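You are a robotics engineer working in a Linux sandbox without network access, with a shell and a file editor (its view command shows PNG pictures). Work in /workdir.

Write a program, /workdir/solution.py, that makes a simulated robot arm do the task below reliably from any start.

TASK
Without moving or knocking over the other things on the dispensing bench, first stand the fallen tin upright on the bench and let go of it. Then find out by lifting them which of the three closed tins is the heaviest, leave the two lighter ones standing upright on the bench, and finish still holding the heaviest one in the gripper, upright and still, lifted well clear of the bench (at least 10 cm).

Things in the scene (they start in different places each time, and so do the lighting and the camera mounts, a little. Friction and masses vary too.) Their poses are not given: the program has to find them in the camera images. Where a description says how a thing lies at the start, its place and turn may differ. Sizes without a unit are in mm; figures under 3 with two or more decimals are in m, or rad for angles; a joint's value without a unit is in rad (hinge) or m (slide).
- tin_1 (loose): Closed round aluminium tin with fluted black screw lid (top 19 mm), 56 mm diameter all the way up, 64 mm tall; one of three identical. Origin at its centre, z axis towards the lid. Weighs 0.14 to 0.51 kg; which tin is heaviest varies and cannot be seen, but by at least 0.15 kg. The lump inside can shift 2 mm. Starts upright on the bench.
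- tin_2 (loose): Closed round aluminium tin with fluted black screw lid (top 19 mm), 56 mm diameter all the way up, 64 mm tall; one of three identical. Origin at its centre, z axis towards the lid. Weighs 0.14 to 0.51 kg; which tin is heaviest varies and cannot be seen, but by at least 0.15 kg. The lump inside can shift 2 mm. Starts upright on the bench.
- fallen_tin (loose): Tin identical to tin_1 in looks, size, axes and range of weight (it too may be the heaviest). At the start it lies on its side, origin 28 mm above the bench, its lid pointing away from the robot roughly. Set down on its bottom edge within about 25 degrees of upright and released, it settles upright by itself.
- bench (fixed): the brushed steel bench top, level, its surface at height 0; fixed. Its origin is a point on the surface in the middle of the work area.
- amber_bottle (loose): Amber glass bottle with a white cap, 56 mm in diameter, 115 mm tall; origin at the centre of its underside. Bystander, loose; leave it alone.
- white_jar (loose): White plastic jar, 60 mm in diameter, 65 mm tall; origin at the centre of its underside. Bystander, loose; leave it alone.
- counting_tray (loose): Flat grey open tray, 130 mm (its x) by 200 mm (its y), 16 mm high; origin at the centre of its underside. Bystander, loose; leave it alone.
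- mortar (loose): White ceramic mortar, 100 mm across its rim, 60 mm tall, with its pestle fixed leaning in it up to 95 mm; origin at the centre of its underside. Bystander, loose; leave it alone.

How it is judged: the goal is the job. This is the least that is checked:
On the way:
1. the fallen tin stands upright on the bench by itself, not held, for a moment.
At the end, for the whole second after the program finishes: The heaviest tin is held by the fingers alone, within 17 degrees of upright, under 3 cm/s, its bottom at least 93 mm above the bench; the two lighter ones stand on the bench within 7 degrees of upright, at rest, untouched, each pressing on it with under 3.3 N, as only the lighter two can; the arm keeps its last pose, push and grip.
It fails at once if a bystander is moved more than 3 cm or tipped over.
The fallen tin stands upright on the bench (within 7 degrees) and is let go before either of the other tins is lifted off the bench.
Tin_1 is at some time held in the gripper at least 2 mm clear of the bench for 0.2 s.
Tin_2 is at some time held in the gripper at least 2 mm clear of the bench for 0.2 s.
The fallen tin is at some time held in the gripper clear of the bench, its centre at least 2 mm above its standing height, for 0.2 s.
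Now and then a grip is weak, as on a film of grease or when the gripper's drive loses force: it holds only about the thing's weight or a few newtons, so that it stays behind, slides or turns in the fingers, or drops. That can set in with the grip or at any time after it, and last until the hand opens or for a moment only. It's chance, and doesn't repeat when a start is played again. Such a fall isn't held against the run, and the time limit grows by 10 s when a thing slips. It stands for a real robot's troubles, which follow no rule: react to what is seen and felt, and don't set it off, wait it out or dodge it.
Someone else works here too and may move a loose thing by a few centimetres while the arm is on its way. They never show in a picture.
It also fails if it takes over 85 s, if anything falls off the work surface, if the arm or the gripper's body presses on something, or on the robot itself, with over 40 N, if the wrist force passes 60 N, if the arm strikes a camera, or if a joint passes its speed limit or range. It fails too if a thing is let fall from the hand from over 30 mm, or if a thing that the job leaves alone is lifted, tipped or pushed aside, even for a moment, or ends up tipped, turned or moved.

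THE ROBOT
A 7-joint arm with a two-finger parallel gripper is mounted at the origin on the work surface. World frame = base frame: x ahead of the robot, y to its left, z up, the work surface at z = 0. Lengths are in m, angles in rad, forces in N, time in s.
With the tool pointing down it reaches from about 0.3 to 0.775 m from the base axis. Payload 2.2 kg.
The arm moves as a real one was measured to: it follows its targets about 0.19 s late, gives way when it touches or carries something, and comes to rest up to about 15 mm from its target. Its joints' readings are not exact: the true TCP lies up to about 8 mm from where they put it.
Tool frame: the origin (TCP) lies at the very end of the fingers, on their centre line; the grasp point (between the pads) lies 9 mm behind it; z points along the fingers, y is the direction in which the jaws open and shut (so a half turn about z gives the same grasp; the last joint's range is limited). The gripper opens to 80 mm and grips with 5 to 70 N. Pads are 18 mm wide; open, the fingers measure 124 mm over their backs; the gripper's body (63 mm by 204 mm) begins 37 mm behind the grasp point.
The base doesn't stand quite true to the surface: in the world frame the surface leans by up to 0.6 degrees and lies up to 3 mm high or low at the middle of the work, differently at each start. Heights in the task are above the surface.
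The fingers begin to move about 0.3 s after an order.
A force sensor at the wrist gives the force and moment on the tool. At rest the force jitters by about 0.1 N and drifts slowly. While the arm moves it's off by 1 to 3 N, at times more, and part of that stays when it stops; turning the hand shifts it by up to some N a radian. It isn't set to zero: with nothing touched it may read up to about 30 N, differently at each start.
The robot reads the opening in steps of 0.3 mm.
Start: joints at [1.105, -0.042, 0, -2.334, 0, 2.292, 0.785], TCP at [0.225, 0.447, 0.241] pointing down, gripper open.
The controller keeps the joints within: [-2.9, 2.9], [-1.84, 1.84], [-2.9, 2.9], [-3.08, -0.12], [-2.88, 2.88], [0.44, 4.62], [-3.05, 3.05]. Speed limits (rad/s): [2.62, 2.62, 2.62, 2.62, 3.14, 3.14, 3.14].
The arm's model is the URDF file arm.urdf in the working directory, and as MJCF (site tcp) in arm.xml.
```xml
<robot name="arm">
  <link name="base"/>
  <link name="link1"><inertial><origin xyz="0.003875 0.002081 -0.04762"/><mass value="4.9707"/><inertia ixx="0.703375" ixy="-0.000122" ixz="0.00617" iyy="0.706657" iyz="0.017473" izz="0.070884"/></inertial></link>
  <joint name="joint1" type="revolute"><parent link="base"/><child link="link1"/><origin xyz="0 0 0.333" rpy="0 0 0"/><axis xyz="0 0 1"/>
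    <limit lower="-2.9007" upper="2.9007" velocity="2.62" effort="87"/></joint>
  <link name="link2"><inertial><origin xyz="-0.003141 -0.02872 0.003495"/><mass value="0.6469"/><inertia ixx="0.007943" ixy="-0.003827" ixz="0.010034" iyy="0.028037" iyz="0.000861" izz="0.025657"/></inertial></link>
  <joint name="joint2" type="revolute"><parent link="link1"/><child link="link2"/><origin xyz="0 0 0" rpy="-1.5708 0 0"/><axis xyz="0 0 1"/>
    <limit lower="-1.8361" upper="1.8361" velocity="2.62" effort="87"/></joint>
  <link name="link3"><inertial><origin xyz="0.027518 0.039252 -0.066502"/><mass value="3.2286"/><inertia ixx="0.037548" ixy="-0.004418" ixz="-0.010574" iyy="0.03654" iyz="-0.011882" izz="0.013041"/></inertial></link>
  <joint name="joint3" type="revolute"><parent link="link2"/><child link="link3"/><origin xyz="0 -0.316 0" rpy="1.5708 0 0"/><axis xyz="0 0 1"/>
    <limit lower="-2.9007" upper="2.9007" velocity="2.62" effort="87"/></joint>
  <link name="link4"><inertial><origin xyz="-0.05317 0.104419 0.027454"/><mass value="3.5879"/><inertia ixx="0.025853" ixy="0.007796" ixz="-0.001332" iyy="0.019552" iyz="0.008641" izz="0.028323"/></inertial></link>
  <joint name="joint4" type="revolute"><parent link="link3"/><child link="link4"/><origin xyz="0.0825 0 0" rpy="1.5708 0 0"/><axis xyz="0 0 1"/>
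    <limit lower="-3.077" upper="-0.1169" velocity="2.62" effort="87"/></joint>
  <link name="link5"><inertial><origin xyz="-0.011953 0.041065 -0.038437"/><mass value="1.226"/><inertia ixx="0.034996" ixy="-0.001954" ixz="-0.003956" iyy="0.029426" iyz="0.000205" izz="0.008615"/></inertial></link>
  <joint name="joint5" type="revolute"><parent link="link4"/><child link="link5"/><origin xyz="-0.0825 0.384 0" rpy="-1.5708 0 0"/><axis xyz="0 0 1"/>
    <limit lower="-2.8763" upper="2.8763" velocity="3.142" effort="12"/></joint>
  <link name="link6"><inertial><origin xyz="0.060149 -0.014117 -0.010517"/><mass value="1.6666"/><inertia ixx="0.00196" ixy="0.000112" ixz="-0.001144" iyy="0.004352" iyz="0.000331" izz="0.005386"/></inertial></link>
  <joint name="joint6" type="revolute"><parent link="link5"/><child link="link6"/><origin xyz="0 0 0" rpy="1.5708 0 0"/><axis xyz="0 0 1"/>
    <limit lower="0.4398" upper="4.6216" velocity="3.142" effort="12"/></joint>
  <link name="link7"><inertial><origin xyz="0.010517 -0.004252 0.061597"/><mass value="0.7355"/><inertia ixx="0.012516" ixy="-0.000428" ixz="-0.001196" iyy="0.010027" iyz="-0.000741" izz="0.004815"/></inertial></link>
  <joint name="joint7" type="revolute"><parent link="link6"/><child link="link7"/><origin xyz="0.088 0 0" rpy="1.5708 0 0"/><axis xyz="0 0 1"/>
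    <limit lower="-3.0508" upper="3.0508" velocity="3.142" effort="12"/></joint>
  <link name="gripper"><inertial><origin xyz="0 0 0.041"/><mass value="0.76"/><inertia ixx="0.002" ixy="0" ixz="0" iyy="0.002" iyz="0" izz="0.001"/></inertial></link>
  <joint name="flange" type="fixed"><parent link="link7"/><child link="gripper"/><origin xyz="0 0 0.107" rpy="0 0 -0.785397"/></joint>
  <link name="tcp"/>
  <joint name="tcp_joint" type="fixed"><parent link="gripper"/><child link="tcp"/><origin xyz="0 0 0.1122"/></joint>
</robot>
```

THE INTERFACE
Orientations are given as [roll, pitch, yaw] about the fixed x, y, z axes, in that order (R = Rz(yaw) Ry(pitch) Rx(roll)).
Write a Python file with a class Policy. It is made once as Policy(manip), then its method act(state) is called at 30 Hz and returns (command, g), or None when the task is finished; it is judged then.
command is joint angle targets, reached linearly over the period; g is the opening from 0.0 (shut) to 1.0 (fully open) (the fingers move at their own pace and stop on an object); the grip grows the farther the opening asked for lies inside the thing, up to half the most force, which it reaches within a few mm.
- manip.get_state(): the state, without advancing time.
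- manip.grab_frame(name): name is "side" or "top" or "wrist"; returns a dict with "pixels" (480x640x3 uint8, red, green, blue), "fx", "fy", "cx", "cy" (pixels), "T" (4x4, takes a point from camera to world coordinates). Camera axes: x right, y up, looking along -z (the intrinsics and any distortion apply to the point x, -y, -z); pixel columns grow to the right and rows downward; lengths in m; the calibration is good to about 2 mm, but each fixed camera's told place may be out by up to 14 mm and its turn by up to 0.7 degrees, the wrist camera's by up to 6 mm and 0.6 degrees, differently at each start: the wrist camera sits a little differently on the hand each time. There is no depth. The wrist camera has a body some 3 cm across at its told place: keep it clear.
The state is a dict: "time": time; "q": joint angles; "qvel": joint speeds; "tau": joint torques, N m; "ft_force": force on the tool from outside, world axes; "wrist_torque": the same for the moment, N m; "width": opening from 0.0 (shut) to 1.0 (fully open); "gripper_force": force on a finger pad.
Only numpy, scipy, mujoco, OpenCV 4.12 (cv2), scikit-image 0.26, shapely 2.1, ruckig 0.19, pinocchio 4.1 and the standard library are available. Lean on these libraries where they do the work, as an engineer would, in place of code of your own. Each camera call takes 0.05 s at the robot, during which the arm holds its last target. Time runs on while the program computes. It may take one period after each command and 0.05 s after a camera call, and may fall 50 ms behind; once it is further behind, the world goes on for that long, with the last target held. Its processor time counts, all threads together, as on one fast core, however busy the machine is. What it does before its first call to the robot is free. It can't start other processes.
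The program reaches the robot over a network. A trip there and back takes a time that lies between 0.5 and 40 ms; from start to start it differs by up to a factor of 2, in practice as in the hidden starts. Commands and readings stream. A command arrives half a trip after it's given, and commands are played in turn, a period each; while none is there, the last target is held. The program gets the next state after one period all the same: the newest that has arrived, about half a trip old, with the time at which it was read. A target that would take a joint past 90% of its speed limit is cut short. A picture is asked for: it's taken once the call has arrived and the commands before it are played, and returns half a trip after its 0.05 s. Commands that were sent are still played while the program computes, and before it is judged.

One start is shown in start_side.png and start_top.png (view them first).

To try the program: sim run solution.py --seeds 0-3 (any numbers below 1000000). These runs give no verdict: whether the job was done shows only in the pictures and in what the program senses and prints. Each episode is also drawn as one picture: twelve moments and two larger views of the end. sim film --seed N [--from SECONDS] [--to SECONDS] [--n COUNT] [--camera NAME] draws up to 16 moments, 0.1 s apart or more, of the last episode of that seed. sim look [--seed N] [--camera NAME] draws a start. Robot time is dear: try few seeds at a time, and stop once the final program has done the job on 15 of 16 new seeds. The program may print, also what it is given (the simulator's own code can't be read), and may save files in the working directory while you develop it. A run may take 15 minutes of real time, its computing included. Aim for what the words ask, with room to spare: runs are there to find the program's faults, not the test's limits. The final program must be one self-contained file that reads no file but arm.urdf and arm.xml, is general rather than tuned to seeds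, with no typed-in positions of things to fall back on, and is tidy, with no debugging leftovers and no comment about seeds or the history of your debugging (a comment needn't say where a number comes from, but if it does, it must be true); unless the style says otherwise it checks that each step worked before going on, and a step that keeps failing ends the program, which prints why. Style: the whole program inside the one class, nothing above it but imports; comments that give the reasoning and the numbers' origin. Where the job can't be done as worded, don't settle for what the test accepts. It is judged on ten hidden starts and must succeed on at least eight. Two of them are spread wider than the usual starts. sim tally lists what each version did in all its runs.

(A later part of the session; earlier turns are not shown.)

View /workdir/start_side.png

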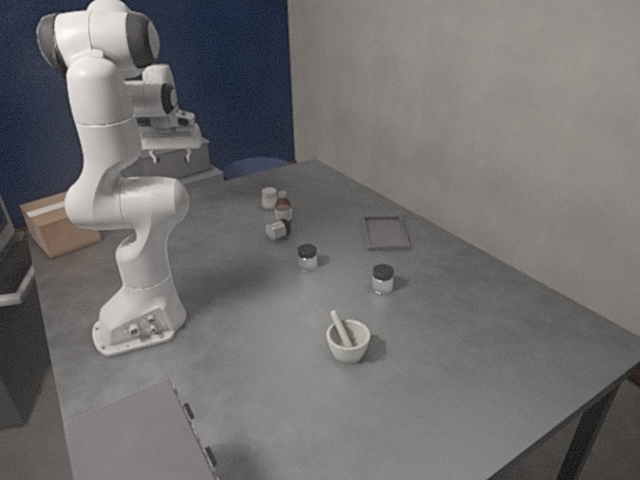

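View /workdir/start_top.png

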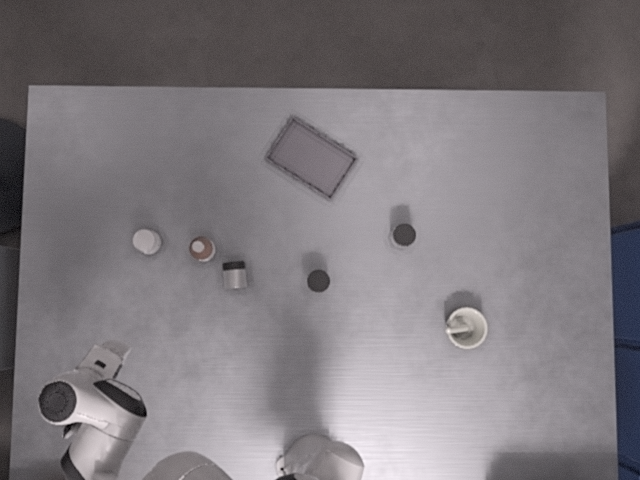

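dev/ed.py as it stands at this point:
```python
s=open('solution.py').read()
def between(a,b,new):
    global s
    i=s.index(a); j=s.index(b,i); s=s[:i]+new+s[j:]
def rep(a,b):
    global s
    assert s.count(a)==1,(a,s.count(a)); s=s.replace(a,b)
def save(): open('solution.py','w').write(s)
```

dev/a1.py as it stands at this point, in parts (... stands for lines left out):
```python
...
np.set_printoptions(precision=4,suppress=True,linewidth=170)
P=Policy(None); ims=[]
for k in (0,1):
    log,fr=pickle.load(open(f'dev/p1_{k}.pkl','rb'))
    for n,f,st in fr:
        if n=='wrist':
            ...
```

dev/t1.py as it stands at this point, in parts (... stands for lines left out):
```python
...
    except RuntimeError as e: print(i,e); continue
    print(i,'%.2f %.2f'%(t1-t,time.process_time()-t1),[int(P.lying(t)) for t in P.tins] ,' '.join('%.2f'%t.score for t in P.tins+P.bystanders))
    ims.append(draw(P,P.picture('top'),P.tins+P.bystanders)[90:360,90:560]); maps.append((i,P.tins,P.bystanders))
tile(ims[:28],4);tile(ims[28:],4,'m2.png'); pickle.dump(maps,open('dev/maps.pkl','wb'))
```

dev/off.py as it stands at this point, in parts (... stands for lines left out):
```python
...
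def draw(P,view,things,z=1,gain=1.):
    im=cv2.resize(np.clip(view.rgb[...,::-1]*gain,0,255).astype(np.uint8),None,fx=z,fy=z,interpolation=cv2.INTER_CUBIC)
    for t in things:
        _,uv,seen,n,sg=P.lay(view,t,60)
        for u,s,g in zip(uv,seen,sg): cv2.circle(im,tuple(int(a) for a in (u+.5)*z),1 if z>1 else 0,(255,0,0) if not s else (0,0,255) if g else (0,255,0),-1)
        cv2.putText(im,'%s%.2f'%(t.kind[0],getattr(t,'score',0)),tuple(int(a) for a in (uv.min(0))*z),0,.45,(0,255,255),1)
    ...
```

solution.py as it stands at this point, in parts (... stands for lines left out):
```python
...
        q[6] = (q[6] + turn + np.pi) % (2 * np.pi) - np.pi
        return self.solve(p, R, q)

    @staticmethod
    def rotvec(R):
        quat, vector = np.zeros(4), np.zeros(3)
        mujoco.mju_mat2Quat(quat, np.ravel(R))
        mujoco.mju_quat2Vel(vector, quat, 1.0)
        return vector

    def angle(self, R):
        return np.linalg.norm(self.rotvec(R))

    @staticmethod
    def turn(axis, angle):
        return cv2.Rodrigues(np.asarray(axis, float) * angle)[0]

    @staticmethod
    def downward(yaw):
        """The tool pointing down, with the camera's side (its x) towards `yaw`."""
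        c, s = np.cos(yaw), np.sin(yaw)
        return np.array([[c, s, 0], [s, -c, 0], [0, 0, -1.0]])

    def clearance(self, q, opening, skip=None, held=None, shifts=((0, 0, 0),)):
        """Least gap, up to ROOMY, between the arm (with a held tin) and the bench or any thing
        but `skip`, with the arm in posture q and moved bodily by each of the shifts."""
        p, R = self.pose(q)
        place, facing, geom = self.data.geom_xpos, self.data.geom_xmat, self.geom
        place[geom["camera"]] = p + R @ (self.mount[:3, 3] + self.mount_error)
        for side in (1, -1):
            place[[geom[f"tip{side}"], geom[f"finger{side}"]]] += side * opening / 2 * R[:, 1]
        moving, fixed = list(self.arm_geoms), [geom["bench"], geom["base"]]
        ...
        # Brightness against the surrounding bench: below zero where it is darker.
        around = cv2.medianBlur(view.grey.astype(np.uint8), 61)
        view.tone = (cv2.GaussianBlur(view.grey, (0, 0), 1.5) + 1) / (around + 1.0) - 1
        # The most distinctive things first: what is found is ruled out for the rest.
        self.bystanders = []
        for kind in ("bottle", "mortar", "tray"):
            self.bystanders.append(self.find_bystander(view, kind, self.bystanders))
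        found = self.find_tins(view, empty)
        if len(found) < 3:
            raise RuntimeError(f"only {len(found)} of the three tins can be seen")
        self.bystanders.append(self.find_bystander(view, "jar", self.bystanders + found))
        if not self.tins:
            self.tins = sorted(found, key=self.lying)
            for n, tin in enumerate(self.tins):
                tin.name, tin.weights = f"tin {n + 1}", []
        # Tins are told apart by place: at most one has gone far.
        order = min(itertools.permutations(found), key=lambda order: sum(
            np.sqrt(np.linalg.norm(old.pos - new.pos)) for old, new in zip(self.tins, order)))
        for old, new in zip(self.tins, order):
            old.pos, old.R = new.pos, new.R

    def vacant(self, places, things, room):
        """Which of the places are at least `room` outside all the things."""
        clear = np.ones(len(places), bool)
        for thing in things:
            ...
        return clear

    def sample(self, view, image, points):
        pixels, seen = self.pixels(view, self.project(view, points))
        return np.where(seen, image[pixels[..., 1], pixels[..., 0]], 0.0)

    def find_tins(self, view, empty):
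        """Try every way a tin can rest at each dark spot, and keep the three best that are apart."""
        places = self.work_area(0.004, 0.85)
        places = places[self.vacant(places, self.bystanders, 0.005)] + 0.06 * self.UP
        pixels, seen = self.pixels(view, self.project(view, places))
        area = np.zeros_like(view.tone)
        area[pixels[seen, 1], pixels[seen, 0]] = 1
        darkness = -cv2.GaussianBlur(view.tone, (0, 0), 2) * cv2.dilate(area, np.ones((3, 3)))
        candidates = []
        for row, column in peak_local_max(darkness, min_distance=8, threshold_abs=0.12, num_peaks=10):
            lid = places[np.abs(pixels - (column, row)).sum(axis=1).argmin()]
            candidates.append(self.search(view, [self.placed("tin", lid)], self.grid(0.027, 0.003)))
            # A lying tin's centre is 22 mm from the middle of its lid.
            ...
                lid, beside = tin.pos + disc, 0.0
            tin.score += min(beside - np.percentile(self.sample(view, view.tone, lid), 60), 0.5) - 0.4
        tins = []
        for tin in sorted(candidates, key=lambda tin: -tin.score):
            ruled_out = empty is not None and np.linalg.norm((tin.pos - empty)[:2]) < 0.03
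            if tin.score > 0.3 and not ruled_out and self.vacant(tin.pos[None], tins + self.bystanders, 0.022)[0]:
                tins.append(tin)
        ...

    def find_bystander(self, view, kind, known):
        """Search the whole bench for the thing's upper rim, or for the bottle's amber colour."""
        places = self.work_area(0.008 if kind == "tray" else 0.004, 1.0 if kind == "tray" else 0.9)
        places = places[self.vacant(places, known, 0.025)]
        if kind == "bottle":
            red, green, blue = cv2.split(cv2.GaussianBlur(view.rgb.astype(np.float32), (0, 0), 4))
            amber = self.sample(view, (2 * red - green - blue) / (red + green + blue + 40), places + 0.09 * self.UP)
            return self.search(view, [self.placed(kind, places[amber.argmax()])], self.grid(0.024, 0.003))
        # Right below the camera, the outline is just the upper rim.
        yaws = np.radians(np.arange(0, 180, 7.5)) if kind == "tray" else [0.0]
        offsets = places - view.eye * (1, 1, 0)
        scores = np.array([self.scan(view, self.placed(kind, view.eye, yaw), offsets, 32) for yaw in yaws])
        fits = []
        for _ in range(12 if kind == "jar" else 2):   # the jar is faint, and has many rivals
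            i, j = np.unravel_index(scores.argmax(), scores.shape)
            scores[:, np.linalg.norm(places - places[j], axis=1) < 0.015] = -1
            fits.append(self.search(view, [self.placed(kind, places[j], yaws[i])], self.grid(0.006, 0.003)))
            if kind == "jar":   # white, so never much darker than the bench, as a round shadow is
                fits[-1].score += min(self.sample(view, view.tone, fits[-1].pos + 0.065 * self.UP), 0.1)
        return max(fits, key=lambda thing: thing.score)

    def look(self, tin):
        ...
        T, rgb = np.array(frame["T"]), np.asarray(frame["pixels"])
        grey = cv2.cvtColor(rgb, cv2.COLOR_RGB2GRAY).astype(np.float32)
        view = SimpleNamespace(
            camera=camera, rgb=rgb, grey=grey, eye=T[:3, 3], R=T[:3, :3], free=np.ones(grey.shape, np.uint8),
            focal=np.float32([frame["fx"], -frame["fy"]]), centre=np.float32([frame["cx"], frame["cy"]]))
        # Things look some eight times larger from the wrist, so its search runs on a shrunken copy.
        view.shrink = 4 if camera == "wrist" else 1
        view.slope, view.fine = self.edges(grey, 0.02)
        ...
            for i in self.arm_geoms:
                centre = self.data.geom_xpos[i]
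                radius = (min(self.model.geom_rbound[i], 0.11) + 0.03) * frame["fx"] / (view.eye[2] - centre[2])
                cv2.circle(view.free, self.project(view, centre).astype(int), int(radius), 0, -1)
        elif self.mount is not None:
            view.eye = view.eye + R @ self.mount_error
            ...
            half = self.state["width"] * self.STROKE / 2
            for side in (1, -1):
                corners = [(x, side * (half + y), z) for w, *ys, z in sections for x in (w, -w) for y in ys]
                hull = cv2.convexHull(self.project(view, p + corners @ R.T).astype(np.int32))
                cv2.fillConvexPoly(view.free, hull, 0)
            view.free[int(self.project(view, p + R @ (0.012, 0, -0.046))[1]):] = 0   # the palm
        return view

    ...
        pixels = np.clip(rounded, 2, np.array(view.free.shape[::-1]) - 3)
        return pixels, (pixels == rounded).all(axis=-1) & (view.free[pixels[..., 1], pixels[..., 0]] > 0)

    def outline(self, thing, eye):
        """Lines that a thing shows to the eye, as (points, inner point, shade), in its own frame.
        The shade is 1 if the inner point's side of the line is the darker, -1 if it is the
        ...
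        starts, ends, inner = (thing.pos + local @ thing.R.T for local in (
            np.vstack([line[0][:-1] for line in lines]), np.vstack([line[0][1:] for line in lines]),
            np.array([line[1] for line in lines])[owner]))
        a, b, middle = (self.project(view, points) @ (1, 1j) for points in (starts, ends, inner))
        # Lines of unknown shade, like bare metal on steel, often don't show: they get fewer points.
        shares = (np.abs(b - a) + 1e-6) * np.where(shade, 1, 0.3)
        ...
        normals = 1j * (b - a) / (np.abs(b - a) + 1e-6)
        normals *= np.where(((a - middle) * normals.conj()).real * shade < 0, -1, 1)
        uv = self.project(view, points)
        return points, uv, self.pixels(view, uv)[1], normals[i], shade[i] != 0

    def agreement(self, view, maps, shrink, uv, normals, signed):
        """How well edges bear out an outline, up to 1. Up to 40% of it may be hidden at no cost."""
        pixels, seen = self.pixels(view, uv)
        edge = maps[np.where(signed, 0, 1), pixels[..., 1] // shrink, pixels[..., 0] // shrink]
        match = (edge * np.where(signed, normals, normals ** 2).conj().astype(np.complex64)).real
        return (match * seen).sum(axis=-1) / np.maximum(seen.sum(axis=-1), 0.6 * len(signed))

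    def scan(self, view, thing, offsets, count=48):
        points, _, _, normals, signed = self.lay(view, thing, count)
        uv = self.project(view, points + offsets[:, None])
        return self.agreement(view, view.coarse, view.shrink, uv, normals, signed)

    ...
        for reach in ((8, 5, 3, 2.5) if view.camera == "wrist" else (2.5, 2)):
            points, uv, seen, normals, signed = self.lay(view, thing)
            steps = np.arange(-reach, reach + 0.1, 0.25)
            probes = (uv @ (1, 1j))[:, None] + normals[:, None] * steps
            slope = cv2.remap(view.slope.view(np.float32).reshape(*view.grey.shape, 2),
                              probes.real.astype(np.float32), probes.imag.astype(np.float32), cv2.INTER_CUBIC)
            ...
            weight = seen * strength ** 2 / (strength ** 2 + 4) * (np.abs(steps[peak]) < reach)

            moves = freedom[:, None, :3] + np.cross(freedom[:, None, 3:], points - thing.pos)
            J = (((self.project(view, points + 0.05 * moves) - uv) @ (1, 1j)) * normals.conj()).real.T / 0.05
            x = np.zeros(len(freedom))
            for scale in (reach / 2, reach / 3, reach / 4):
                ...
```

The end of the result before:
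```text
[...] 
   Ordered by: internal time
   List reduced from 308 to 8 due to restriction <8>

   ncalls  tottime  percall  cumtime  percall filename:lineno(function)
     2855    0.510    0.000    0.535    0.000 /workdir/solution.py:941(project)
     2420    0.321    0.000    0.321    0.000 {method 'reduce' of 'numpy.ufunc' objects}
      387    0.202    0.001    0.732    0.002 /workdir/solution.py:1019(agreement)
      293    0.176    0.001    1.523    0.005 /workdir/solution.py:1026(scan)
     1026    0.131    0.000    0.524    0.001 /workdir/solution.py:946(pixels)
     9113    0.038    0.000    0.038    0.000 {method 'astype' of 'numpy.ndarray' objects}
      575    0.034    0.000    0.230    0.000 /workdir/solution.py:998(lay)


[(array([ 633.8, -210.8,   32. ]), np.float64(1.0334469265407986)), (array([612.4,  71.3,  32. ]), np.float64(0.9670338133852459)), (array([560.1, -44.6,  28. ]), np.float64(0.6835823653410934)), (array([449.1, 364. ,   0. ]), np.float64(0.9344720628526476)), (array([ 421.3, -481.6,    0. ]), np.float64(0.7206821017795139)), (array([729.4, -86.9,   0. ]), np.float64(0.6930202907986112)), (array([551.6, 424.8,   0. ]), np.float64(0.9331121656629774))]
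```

```bash
cd /workdir; cat > dev/ed3.py <<'E'
from ed import *
between('    @staticmethod\n    def project','    def outline(self','''    @staticmethod
    def project(view, points, offsets=None):
        """Image places as complex numbers (column + 1j * row); one row of them for each offset."""
        local = ((points - view.eye) @ view.R).T.astype(np.float32)
        if offsets is not None:
            local = local[:, None] + (offsets @ view.R).T.astype(np.float32)[..., None]
        x, y, z = local
        return view.centre + (view.fx * x - 1j * view.fy * y) / np.maximum(-z, 1e-3)

    @staticmethod
    def pixels(view, uv):
        """Rows and columns of the nearest pixels, and whether each is in the picture and not hidden."""
        height, width = view.free.shape
        rows = np.clip(uv.imag + 0.5, 0, height - 1).astype(int)
        columns = np.clip(uv.real + 0.5, 0, width - 1).astype(int)
        return rows, columns, view.free[rows, columns] > 0

''')
rep('''            focal=np.float32([frame["fx"], -frame["fy"]]), centre=np.float32([frame["cx"], frame["cy"]]))
''','''            fx=float(frame["fx"]), fy=float(frame["fy"]), centre=complex(frame["cx"], frame["cy"]))
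        view.free[2:-2, 2:-2] = 1   # whatever falls outside the picture is clipped onto its border
''')
rep('free=np.ones(grey.shape','free=np.zeros(grey.shape')
rep('''                cv2.circle(view.free, self.project(view, centre).astype(int), int(radius), 0, -1)''',
'''                uv = self.project(view, centre)
                cv2.circle(view.free, (int(uv.real), int(uv.imag)), int(radius), 0, -1)''')
rep('''                hull = cv2.convexHull(self.project(view, p + corners @ R.T).astype(np.int32))
''','''                uv = self.project(view, p + corners @ R.T)
                hull = cv2.convexHull(np.column_stack([uv.real, uv.imag]).astype(np.int32))
''')
rep('(0.012, 0, -0.046))[1]):]','(0.012, 0, -0.046)).imag):]')
rep('(self.project(view, points) @ (1, 1j) for points','(self.project(view, points) for points')
rep('self.pixels(view, uv)[1], normals[i]','self.pixels(view, uv)[2], normals[i]')
rep('''        pixels, seen = self.pixels(view, uv)
        edge = maps[np.where(signed, 0, 1), pixels[..., 1] // shrink, pixels[..., 0] // shrink]''','''        rows, columns, seen = self.pixels(view, uv)
        edge = maps[np.where(signed, 0, 1), rows // shrink, columns // shrink]''')
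rep('self.project(view, points + offsets[:, None])','self.project(view, points, offsets)')
rep('(uv @ (1, 1j))[:, None]','uv[:, None]')
rep('J = (((self.project(view, points + 0.05 * moves) - uv) @ (1, 1j)) * normals.conj()).real.T / 0.05',
    'J = np.array([((self.project(view, points + 0.05 * move) - uv) * normals.conj()).real / 0.05\n                          for move in moves]).T')
rep('''        pixels, seen = self.pixels(view, self.project(view, points))
        return np.where(seen, image[pixels[..., 1], pixels[..., 0]], 0.0)''','''        rows, columns, seen = self.pixels(view, self.project(view, points))
        return np.where(seen, image[rows, columns], 0.0)''')
rep('''        pixels, seen = self.pixels(view, self.project(view, places))
''','''        rows, columns, seen = self.pixels(view, self.project(view, places))
''')
rep('area[pixels[seen, 1], pixels[seen, 0]]','area[rows[seen], columns[seen]]')
rep('np.abs(pixels - (column, row)).sum(axis=1).argmin()','np.hypot(rows - row, columns - column).argmin()')
between('        # The most distinctive things first','        if not self.tins:','''        # The most distinctive things first: what is found is ruled out for the rest.
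        self.bystanders = []
        for kind in ("bottle", "mortar", "tray"):
            self.bystanders.append(max(self.bystander_sightings(view, kind), key=lambda thing: thing.score))
        # A jar and a lying tin can pass for each other, so they compete for their places.
        sightings = self.bystander_sightings(view, "jar") + [
            tin for tin in self.tin_sightings(view)
            if empty is None or np.linalg.norm((tin.pos - empty)[:2]) > 0.03]
        found, jars = [], []
        for thing in sorted(sightings, key=lambda thing: -thing.score):
            group, wanted = (found, 3) if thing.kind == "tin" else (jars, 1)
            if (len(group) < wanted and thing.score > 0.3
                    and self.vacant(thing.pos[None], found + jars + self.bystanders, 0.022)[0]):
                group.append(thing)
        if len(found) < 3:
            raise RuntimeError(f"only {len(found)} of the three tins can be seen")
        if not jars:
            raise RuntimeError("can't see the jar, so can't be sure of keeping clear of it")
        self.bystanders += jars
''')
rep('''    def find_tins(self, view, empty):
        """Try every way a tin can rest at each dark spot, and keep the three best that are apart."""''','''    def tin_sightings(self, view):
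        """Every way a tin can rest, fitted and scored at each dark spot."""''')
between('        tins = []\n        for tin in sorted(candidates','        places = self.work_area(0.008','''        return candidates

    def bystander_sightings(self, view, kind):
        """Fits at the places on the bench that best show the thing's upper rim, or the bottle's amber."""
''')
rep('self.vacant(places, known, 0.025)','self.vacant(places, self.bystanders, 0.025)')
rep('return self.search(view, [self.placed(kind, places[amber.argmax()])], self.grid(0.024, 0.003))','return [self.search(view, [self.placed(kind, places[amber.argmax()])], self.grid(0.024, 0.003))]')
rep('''0.065 * self.UP), 0.1)
        return max(fits, key=lambda thing: thing.score)''','''0.065 * self.UP), 0.1)
        return fits''')
rep('for _ in range(12 if kind','for _ in range(20 if kind')
save()
E
PYTHONPATH=dev python dev/ed3.py; sed -i 's/_,uv,seen,n,sg=P.lay(view,t,60)/_,uv,seen,n,sg=P.lay(view,t,60); uv=np.c_[uv.real,uv.imag]/' dev/off.py;  OMP_NUM_THREADS=1 python dev/t1.py | awk '{printf "%s:%s,%s,%s  ", $1,$3,$9,$13} END{print ""}'
cat > dev/t4.py <<'E'
from off import *
ims=[]
for k in (0,1):
    log,fr=pickle.load(open(f'dev/p1_{k}.pkl','rb'))
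    m=M(); m.f={n:f for n,f,st in fr[:3]}; m.st=fr[0][2]
    P=Policy(m); P.state=m.st; P.home=np.array(m.st['q']); P.hold(P.home); P.calibrate_wrist(); P.survey(); print(P.mount_error*1e3)
    print([(t.name,t.pos*1e3) for t in P.tins+P.bystanders])
    for n,f,st in fr[3:6]:
        m.f['wrist']=f;m.st=st; p=P.pose(st['q'])[0]; tin=min(P.tins,key=lambda t:np.linalg.norm(t.pos-p))
        res=[];o=P.search
        def s(*a,**k): r=o(*a,**k);res.append(r);return r
        P.search=s; t=time.process_time(); ok=P.look(tin); P.search=o
        print(ok,round(time.process_time()-t,2),P.top_error*1e3,[(r.kind,r.pos*1e3,round(float(r.score),2)) for r in res])
        v=P.picture('wrist'); v.rgb=v.rgb.copy(); v.rgb[v.free==0,2]=120; ims.append(draw(P,v,res,1,1.4))
tile(ims,3,'m3.png')
E
python dev/t4.py
cat > dev/t5.py <<'E'
from off import *
from types import SimpleNamespace as NS
for i,tins,by in pickle.load(open('dev/maps.pkl','rb')):
    P=mk(); P.calibrate_wrist(); P.tins,P.bystanders=tins,by; out=str(i)
    for tin in tins[::-1]:
        t=time.process_time()
        g=P.plan_grasp(tin); a=g.held.R[:,2]
        out+=' | r%.2f c%2.0f o%2.0f tilt%3.0f %.2fs'%(np.linalg.norm(tin.pos[:2]),g.clearance*1e3,g.opening*1e3,np.degrees(np.arccos(-g.R[2,2])),time.process_time()-t)
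        if P.lying(tin):
            out+=' dip%3.0f span%2.0f'%(np.degrees(np.arctan2(-a[2],a[0])),g.span*1e3)
            q=P.solve(g.p+[0,0,.05],g.R,g.q)[0]; P.hold(q); P.state=dict(P.state,q=q); t=time.process_time()
            try:
                q2=P.plan_set_down(tin,g); t=time.process_time()-t; n=0; zs=[]
                for _ in P.travel(q2,NS(held=g.held,span=.08),tin): n+=1; P.state['q']=P.ref; zs.append(P.from_hand(g.held).pos[2])
                h=P.from_hand(g.held); out+=' -> up%.2f d%.2f q%s %.2fs T%.1f z%.2f'%(h.R[2,2],np.linalg.norm((h.pos-tin.pos)[:2]),q2,t,n/30,max(zs))
                P.rest_on_bench(tin,h.pos,h.R[:,2]); P.hold(g.q)
            except RuntimeError as e: out+=str(e)
    print(out)
E
python dev/t5.py
```

View /workdir/m3.png

```text
1:1.06,0.91,0.94  2:1.09,0.84,0.97  3:1.06,0.93,0.72  4:0.97,1.00,0.73  5:1.00,0.80,0.86  6:1.03,0.83,0.96  7:1.15,0.86,0.96  8:1.02,1.01,0.96  9:1.04,0.83,0.85  10:1.02,0.88,0.86  11:0.97,0.80,1.00  12:1.06,0.95,0.97  55:1.04,0.92,0.82  56:1.01,0.75,0.62  57:1.04,0.93,0.94  58:0.96,0.93,0.84  59:1.02,0.87,0.90  60:1.00,0.79,1.02  61:1.02,0.89,0.89  62:1.05,0.93,0.85  63:1.00,0.86,0.90  64:0.95,0.95,0.94  65:0.94,0.84,0.70  66:0.96,0.93,0.94  67:0.88,0.91,0.65  68:0.94,0.88,0.91  69:0.98,0.84,0.94  70:0.93,0.89,0.89  71:0.89,0.82,0.84  72:0.90,0.97,0.71  73:0.88,0.91,0.82  74:0.86,0.88,0.97  75:0.87,0.86,0.71  76:0.87,0.89,1.03  77:0.90,0.92,0.88  78:0.89,0.87,0.98  79:0.92,0.91,0.96  80:0.93,0.66,0.95  81:0.95,0.82,0.81  82:0.91,0.85,0.81  83:0.91,0.81,0.96  84:0.91,0.98,0.98  85:0.88,0.99,0.72  86:0.84,0.91,0.99  87:0.87,0.78,0.73  88:0.85,0.87,0.86  89:0.90,0.94,0.88  90:0.90,0.91,0.99  91:0.88,0.85,0.89  92:0.82,0.92,0.98  93:0.83,0.88,0.84  94:0.83,0.92,0.91  
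[ 2.9 -2.3  2. ]
[('tin 1', array([454.3,  63.7,  32. ])), ('tin 2', array([ 660.4, -106.9,   32. ])), ('tin 3', array([507.7, 216.6,  28. ])), ('bottle', array([546.2, 418.6,   0. ])), ('mortar', array([ 395.7, -401.7,    0. ])), ('tray', array([746.1,  -1.4,   0. ])), ('jar', array([569.1, 281.8,   0. ]))]
True 0.03 [-2.5 -4.8  0. ] [('tin', array([504.7, 212.7,  36.9]), 0.84), ('tin', array([452.4,  58. ,  35. ]), 0.91)]
True 0.03 [-2.5 -4.8  0. ] [('tin', array([448.6,  57.5,  35.7]), 0.89), ('tin', array([501.3, 209.9,  35.8]), 0.79)]
False 0.06 [-2.5 -4.8  0. ] [('tin', array([ 594.8, -110.9,   36.1]), 0.1), ('tin', array([ 594.8, -110.9,   36.1]), 0.1), ('tin', array([ 605.7, -108.8,   31.7]), 0.17)]
[2.4 3.8 0.7]
[('tin 1', array([503.7,  33.9,  32. ])), ('tin 2', array([ 432.6, -299. ,   32. ])), ('tin 3', array([430.6, 326.5,  28. ])), ('bottle', array([512.6, 478.6,   0. ])), ('mortar', array([ 505.7, -435.7,    0. ])), ('tray', array([683.4, -93.9,   0. ])), ('jar', array([642.5, 343.8,   0. ]))]
True 0.03 [ 17.5 -23.9   0. ] [('tin', array([446.9, 303.2,  30.8]), 0.87), ('tin', array([522.3,   9.4,  35.7]), 0.85)]
True 0.02 [ 17.5 -23.9   0. ] [('tin', array([517.7,   7.5,  33.5]), 0.85)]
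True 0.02 [ 17.5 -23.9   0. ] [('tin', array([ 446.2, -329.9,   36.1]), 0.85)]
1 | r0.55 c25 o80 tilt  0 0.02s dip106 span64 -> up0.00 d0.09 q[ 0.5  0.3  0.  -2.5 -0.   2.8 -0.2] 0.01s T0.8 z0.08 | r0.67 c25 o80 tilt  0 0.00s | r0.46 c25 o80 tilt  0 0.00s
2 | r0.53 c24 o80 tilt 16 0.01s dip 16 span56 -> up1.00 d0.01 q[ 0.   0.7  0.2 -2.   1.   1.8 -1.9] 0.04s T3.9 z0.09 | r0.55 c24 o80 tilt  0 0.01s | r0.52 c25 o80 tilt  0 0.00s
3 | r0.55 c23 o80 tilt 25 0.00s dip 25 span56 -> up1.00 d0.06 q[-0.5  0.6  0.2 -2.   1.   1.9 -1.8] 0.04s T4.2 z0.10 | r0.58 c25 o80 tilt  0 0.00s | r0.56 c25 o80 tilt  0 0.01s
4 | r0.45 c23 o80 tilt 25 0.00s dip 25 span56 -> up1.00 d0.04 q[ 0.1  0.6  0.2 -2.2  1.   1.9 -1.9] 0.04s T4.0 z0.10 | r0.57 c25 o80 tilt  0 0.02s | r0.50 c25 o80 tilt  0 0.00s
5 | r0.69 c22 o80 tilt 16 0.01s dip 16 span56 -> up1.00 d0.17 q[-0.3  0.9  0.1 -1.6  0.7  1.4 -1.9] 0.04s T3.8 z0.09 | r0.66 c25 o80 tilt  0 0.00s | r0.51 c25 o80 tilt  0 0.00s
6 | r0.43 c23 o80 tilt 25 0.00s dip 25 span56 -> up1.00 d0.01 q[-1.   0.5  0.2 -2.3  1.   1.9 -2. ] 0.04s T4.0 z0.10 | r0.69 c25 o80 tilt  0 0.00s | r0.58 c25 o80 tilt  0 0.00s
7 | r0.56 c25 o80 tilt  0 0.02s dip133 span64 -> up0.00 d0.06 q[-0.3  0.6  0.  -2.  -0.   2.6 -1.4] 0.01s T0.7 z0.08 | r0.53 c25 o80 tilt  0 0.01s | r0.53 c25 o80 tilt  0 0.00s
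8 | r0.50 c24 o80 tilt 16 0.02s dip-16 span56 -> up-0.00 d0.03 q[ 0.8  0.4 -0.5 -2.6 -0.6  3.1  2. ] 0.01s T0.5 z0.08 | r0.61 c25 o80 tilt  0 0.00s | r0.45 c25 o80 tilt  0 0.00s
9 | r0.62 c23 o80 tilt 25 0.00s dip 25 span56 -> up1.00 d0.06 q[ 1.1  1.6 -1.2 -2.5 -0.2  3.7  2.7] 0.04s T5.2 z0.13 | r0.66 c25 o80 tilt  0 0.00s | r0.44 c25 o80 tilt  0 0.00s
10 | r0.67 c23 o80 tilt 25 0.01s dip 25 span56 -> up1.00 d0.08 q[ 1.6  1.6 -1.2 -2.4 -0.3  3.7  2.7] 0.03s T3.8 z0.20 | r0.57 c25 o80 tilt  0 0.00s | r0.47 c25 o80 tilt  0 0.00s
11 | r0.66 c24 o80 tilt 16 0.01s dip 16 span56 -> up1.00 d0.22 q[-0.3  0.4  0.2 -2.7  2.3  2.  -2.4] 0.04s T5.1 z0.17 | r0.54 c25 o80 tilt  0 0.00s | r0.60 c25 o80 tilt 15 0.04s
12 | r0.45 c23 o80 tilt 25 0.00s dip 25 span56 -> up1.00 d0.02 q[-1.1  0.5  0.2 -2.3  1.   1.9 -2. ] 0.04s T3.2 z0.09 | r0.53 c25 o80 tilt  0 0.00s | r0.45 c25 o80 tilt  0 0.00s
55 | r0.56 c23 o80 tilt 25 0.00s dip 25 span56 -> up1.00 d0.00 q[ 2.   1.6 -1.2 -2.5 -0.2  3.7  2.7] 0.03s T4.6 z0.19 | r0.62 c25 o80 tilt  0 0.00s | r0.58 c25 o80 tilt  0 0.01s
56 | r0.70 c25 o80 tilt  0 0.02s dip 67 span64 -> up0.00 d0.19 q[ 0.5  0.4  0.  -2.3 -0.   2.7 -0.8] 0.01s T1.3 z0.11 | r0.57 c25 o80 tilt  0 0.00s | r0.45 c25 o80 tilt  0 0.00s
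57 | r0.64 c20 o80 tilt 25 0.01s dip 25 span56 -> up1.00 d0.09 q[ 1.9  1.6 -1.2 -2.5 -0.2  3.7  2.7] 0.03s T4.0 z0.20 | r0.66 c25 o80 tilt  0 0.00s | r0.58 c25 o80 tilt  0 0.00s
58 | r0.61 c25 o80 tilt 15 0.02s dip 43 span64 -> up0.00 d0.08 q[-0.5  0.5  0.  -2.2 -0.   2.7 -1.4] 0.01s T0.8 z0.08 | r0.51 c25 o80 tilt  0 0.00s | r0.54 c25 o80 tilt  0 0.00s
59 | r0.51 c23 o80 tilt 25 0.00s dip 25 span56 -> up1.00 d0.04 q[-0.3  0.6  0.2 -2.2  1.   1.9 -1.9] 0.04s T3.5 z0.09 | r0.71 c25 o80 tilt  0 0.00s | r0.45 c25 o80 tilt  0 0.00s
60 | r0.49 c23 o80 tilt 25 0.00s dip 25 span56 -> up1.00 d0.04 q[-1.2  0.5  0.3 -2.4  1.6  2.2 -2. ] 0.04s T3.4 z0.09 | r0.53 c25 o80 tilt  0 0.00s | r0.52 c25 o80 tilt  0 0.00s
61 | r0.56 c25 o80 tilt  0 0.02s dip 80 span64 -> up0.00 d0.04 q[-0.6  0.4  0.  -2.3 -0.   2.7 -0.8] 0.01s T0.6 z0.08 | r0.51 c25 o80 tilt  0 0.00s | r0.51 c25 o80 tilt  0 0.00s
62 | r0.51 c23 o80 tilt 25 0.00s dip 25 span56 -> up1.00 d0.03 q[ 0.2  0.7  0.1 -1.8  0.6  1.6 -1.9] 0.04s T4.2 z0.10 | r0.55 c25 o80 tilt  0 0.00s | r0.43 c25 o80 tilt  0 0.00s
63 | r0.50 c25 o80 tilt  0 0.01s dip  0 span56 -> up0.96 d0.02 q[-1.   0.8  0.1 -1.7  0.7  1.4 -1.9] 0.04s T3.5 z0.09 | r0.50 c25 o80 tilt  0 0.00s | r0.49 c25 o80 tilt  0 0.00s
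64 | r0.43 c23 o80 tilt 25 0.00s dip 25 span56 -> up1.00 d0.01 q[-0.8  0.5  0.2 -2.3  1.   1.9 -2. ] 0.04s T3.7 z0.10 | r0.59 c25 o80 tilt  0 0.01s | r0.51 c25 o80 tilt  0 0.00s
65 | r0.59 c25 o80 tilt  0 0.02s dip 54 span64 -> up0.00 d0.11 q[-0.5  0.3  0.  -2.5 -0.   2.8 -0.8] 0.01s T0.9 z0.08 | r0.52 c25 o80 tilt  0 0.00s | r0.47 c25 o80 tilt  0 0.00s
66 | r0.59 c23 o80 tilt 25 0.01s dip 25 span56 -> up1.00 d0.11 q[-0.7  0.6  0.2 -2.2  1.   1.9 -1.9] 0.04s T3.6 z0.09 | r0.66 c25 o80 tilt  0 0.00s | r0.65 c25 o80 tilt  0 0.01s
67 | r0.52 c23 o80 tilt 25 0.00s dip 25 span56 -> up1.00 d0.06 q[-0.5  0.6  0.2 -2.2  1.   1.9 -1.9] 0.04s T4.0 z0.10 | r0.55 c25 o80 tilt  0 0.00s | r0.67 c25 o80 tilt  0 0.01s
68 | r0.46 c23 o80 tilt 25 0.00s dip 25 span56 -> up1.00 d0.02 q[-0.3  0.5  0.2 -2.3  1.   1.9 -2. ] 0.04s T3.6 z0.10 | r0.55 c25 o80 tilt  0 0.01s | r0.61 c25 o80 tilt  0 0.00s
69 | r0.59 c14 o80 tilt 26 0.02s dip 25 span56 -> up1.00 d0.04 q[ 1.7  1.6 -1.2 -2.5 -0.2  3.7  2.7] 0.03s T4.3 z0.20 | r0.50 c25 o80 tilt  0 0.00s | r0.59 c25 o80 tilt  0 0.00s
70 | r0.63 c23 o80 tilt 25 0.00s dip 25 span56 -> up1.00 d0.04 q[ 1.5  1.6 -1.2 -2.4 -0.3  3.7  2.7] 0.03s T4.6 z0.13 | r0.65 c25 o80 tilt  0 0.01s | r0.51 c25 o80 tilt  0 0.00s
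71 | r0.64 c25 o80 tilt  0 0.02s dip 75 span64 -> up0.00 d0.06 q[ 0.4  0.6  0.  -2.  -0.   2.6  2.4] 0.01s T0.7 z0.08 | r0.64 c25 o80 tilt  0 0.00s | r0.61 c25 o80 tilt  0 0.00s
72 | r0.46 c23 o80 tilt 25 0.00s dip 25 span56 -> up1.00 d0.02 q[-0.5  0.6  0.1 -2.   0.6  1.6 -2. ] 0.04s T3.8 z0.10 | r0.54 c25 o80 tilt  0 0.00s | r0.50 c25 o80 tilt 15 0.03s
73 | r0.65 c12 o80 tilt 26 0.02s dip 25 span56 -> up1.00 d0.15 q[ 1.5  1.6 -1.2 -2.4 -0.3  3.7  2.7] 0.03s T5.0 z0.14 | r0.50 c25 o80 tilt  0 0.00s | r0.61 c19 o80 tilt  0 0.02s
74 | r0.57 c23 o80 tilt 25 0.00s dip 25 span56no clear path | r0.57 c25 o80 tilt  0 0.00s | r0.55 c25 o80 tilt  0 0.01s
75 | r0.60 c23 o80 tilt 25 0.00s dip 25 span56 -> up1.00 d0.04 q[-1.6  1.6  1.2 -2.5  0.2  3.7 -1.1] 0.04s T4.8 z0.13 | r0.48 c25 o80 tilt  0 0.01s | r0.59 c25 o80 tilt  0 0.00s
76 | r0.64 c23 o80 tilt 25 0.00s dip 25 span56 -> up1.00 d0.09 q[ 1.8  1.6 -1.2 -2.5 -0.2  3.7  2.7] 0.03s T4.3 z0.19 | r0.59 c25 o80 tilt  0 0.00s | r0.50 c25 o80 tilt  0 0.00s
77 | r0.55 c23 o80 tilt 25 0.00s dip 25 span56 -> up1.00 d0.08 q[-1.8  1.6  1.2 -2.5  0.2  3.7 -1.1] 0.03s T4.7 z0.19 | r0.56 c25 o80 tilt  0 0.00s | r0.56 c25 o80 tilt  0 0.01s
78 | r0.45 c25 o80 tilt 15 0.02s dip 74 span64 -> up0.00 d0.07 q[-0.4  0.2  0.  -2.7 -0.   2.9 -0.2] 0.01s T0.8 z0.08 | r0.45 c25 o80 tilt  0 0.00s | r0.48 c25 o80 tilt  0 0.00s
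79 | r0.49 c23 o80 tilt 25 0.00s dip 25 span56 -> up1.00 d0.01 q[-0.4  0.6  0.2 -2.2  1.   1.9 -1.9] 0.04s T3.9 z0.10 | r0.57 c25 o80 tilt  0 0.01s | r0.51 c25 o80 tilt  0 0.00s
80 | r0.69 c25 o80 tilt  0 0.02s dip123 span64 -> up0.00 d0.18 q[ 0.4  0.6  0.  -2.  -0.   2.6 -0.2] 0.01s T2.2 z0.11 | r0.62 c25 o80 tilt  0 0.01s | r0.67 c25 o80 tilt  0 0.01s
81 | r0.59 c24 o80 tilt 16 0.02s dip-16 span56 -> up-0.00 d0.08 q[-0.3  0.4 -0.3 -2.5 -0.5  3.1  1.9] 0.01s T0.8 z0.08 | r0.54 c25 o80 tilt  0 0.02s | r0.50 c25 o80 tilt  0 0.00s
82 | r0.53 c16 o80 tilt 25 0.01s dip 25 span56 -> up1.00 d0.08 q[-1.2  1.6  1.2 -2.4  0.3  3.7 -1.1] 0.03s T4.4 z0.13 | r0.62 c25 o80 tilt  0 0.01s | r0.47 c25 o80 tilt  0 0.01s
83 | r0.60 c15 o80 tilt 26 0.02s dip 25 span56 -> up1.00 d0.13 q[-0.4  0.9  0.1 -1.5  0.6  1.5 -1.8] 0.03s T2.8 z0.11 | r0.68 c25 o80 tilt  0 0.00s | r0.53 c25 o80 tilt  0 0.00s
84 | r0.61 c25 o80 tilt  0 0.02s dip150 span64 -> up0.00 d0.09 q[-0.4  0.4  0.  -2.3 -0.   2.7 -1.4] 0.01s T0.8 z0.08 | r0.70 c25 o80 tilt  0 0.00s | r0.44 c25 o80 tilt  0 0.00s
85 | r0.43 c23 o80 tilt 25 0.00s dip 25 span56 -> up1.00 d0.07 q[-0.5  0.6  0.1 -2.1  0.6  1.7 -2. ] 0.04s T3.5 z0.10 | r0.48 c25 o80 tilt  0 0.01s | r0.67 c25 o80 tilt  0 0.00s
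86 | r0.52 c23 o80 tilt 25 0.01s dip 25 span56 -> up1.00 d0.02 q[-0.3  0.8  0.1 -1.7  0.6  1.5 -1.9] 0.04s T3.3 z0.09 | r0.50 c25 o80 tilt  0 0.00s | r0.60 c25 o80 tilt  0 0.00s
87 | r0.65 c24 o80 tilt 16 0.01s dip 16 span56 -> up1.00 d0.06 q[-0.4  0.9  0.3 -1.7  1.   1.8 -1.7] 0.04s T3.3 z0.09 | r0.59 c25 o80 tilt  0 0.00s | r0.47 c25 o80 tilt  0 0.00s
88 | r0.65 c24 o80 tilt 16 0.01s dip 16 span56 -> up1.00 d0.07 q[-0.5  0.8  0.5 -2.   1.5  2.2 -1.9] 0.04s T3.6 z0.09 | r0.69 c25 o80 tilt  0 0.01s | r0.62 c25 o80 tilt  0 0.00s
89 | r0.56 c23 o80 tilt 25 0.01s dip 25 span56 -> up1.00 d0.04 q[-0.7  0.5  0.4 -2.3  1.5  2.2 -2. ] 0.04s T3.8 z0.08 | r0.58 c25 o80 tilt  0 0.00s | r0.68 c25 o80 tilt  0 0.00s
90 | r0.53 c22 o80 tilt  0 0.02s dip  0 span56 -> up0.96 d0.03 q[ 0.   0.7  0.2 -2.   1.   1.8 -1.9] 0.04s T3.8 z0.09 | r0.70 c25 o80 tilt  0 0.00s | r0.46 c25 o80 tilt  0 0.00s
91 | r0.56 c23 o80 tilt 25 0.01s dip 25 span56 -> up1.00 d0.12 q[-0.8  0.3  0.3 -2.7  2.3  2.2 -2.3] 0.04s T4.4 z0.09 | r0.59 c25 o80 tilt  0 0.00s | r0.56 c25 o80 tilt  0 0.00s
92 | r0.61 c23 o80 tilt 25 0.01s dip 25 span56 -> up1.00 d0.08 q[-1.8  1.6  1.2 -2.5  0.2  3.7 -1.1] 0.04s T5.1 z0.13 | r0.68 c25 o80 tilt  0 0.00s | r0.55 c25 o80 tilt  0 0.00s
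93 | r0.61 c21 o80 tilt  0 0.02s dip  0 span56 -> up0.96 d0.05 q[ 0.1  1.   0.1 -1.3  0.7  1.3 -1.8] 0.04s T4.2 z0.09 | r0.50 c25 o80 tilt  0 0.00s | r0.46 c25 o80 tilt  0 0.00s
94 | r0.51 c24 o80 tilt 16 0.02s dip-16 span56 -> up-0.00 d0.04 q[-1.1  0.4  0.5 -2.6  0.6  3.1 -0.4] 0.01s T0.6 z0.08 | r0.55 c25 o80 tilt  0 0.00s | r0.50 c25 o80 tilt  0 0.00s
```

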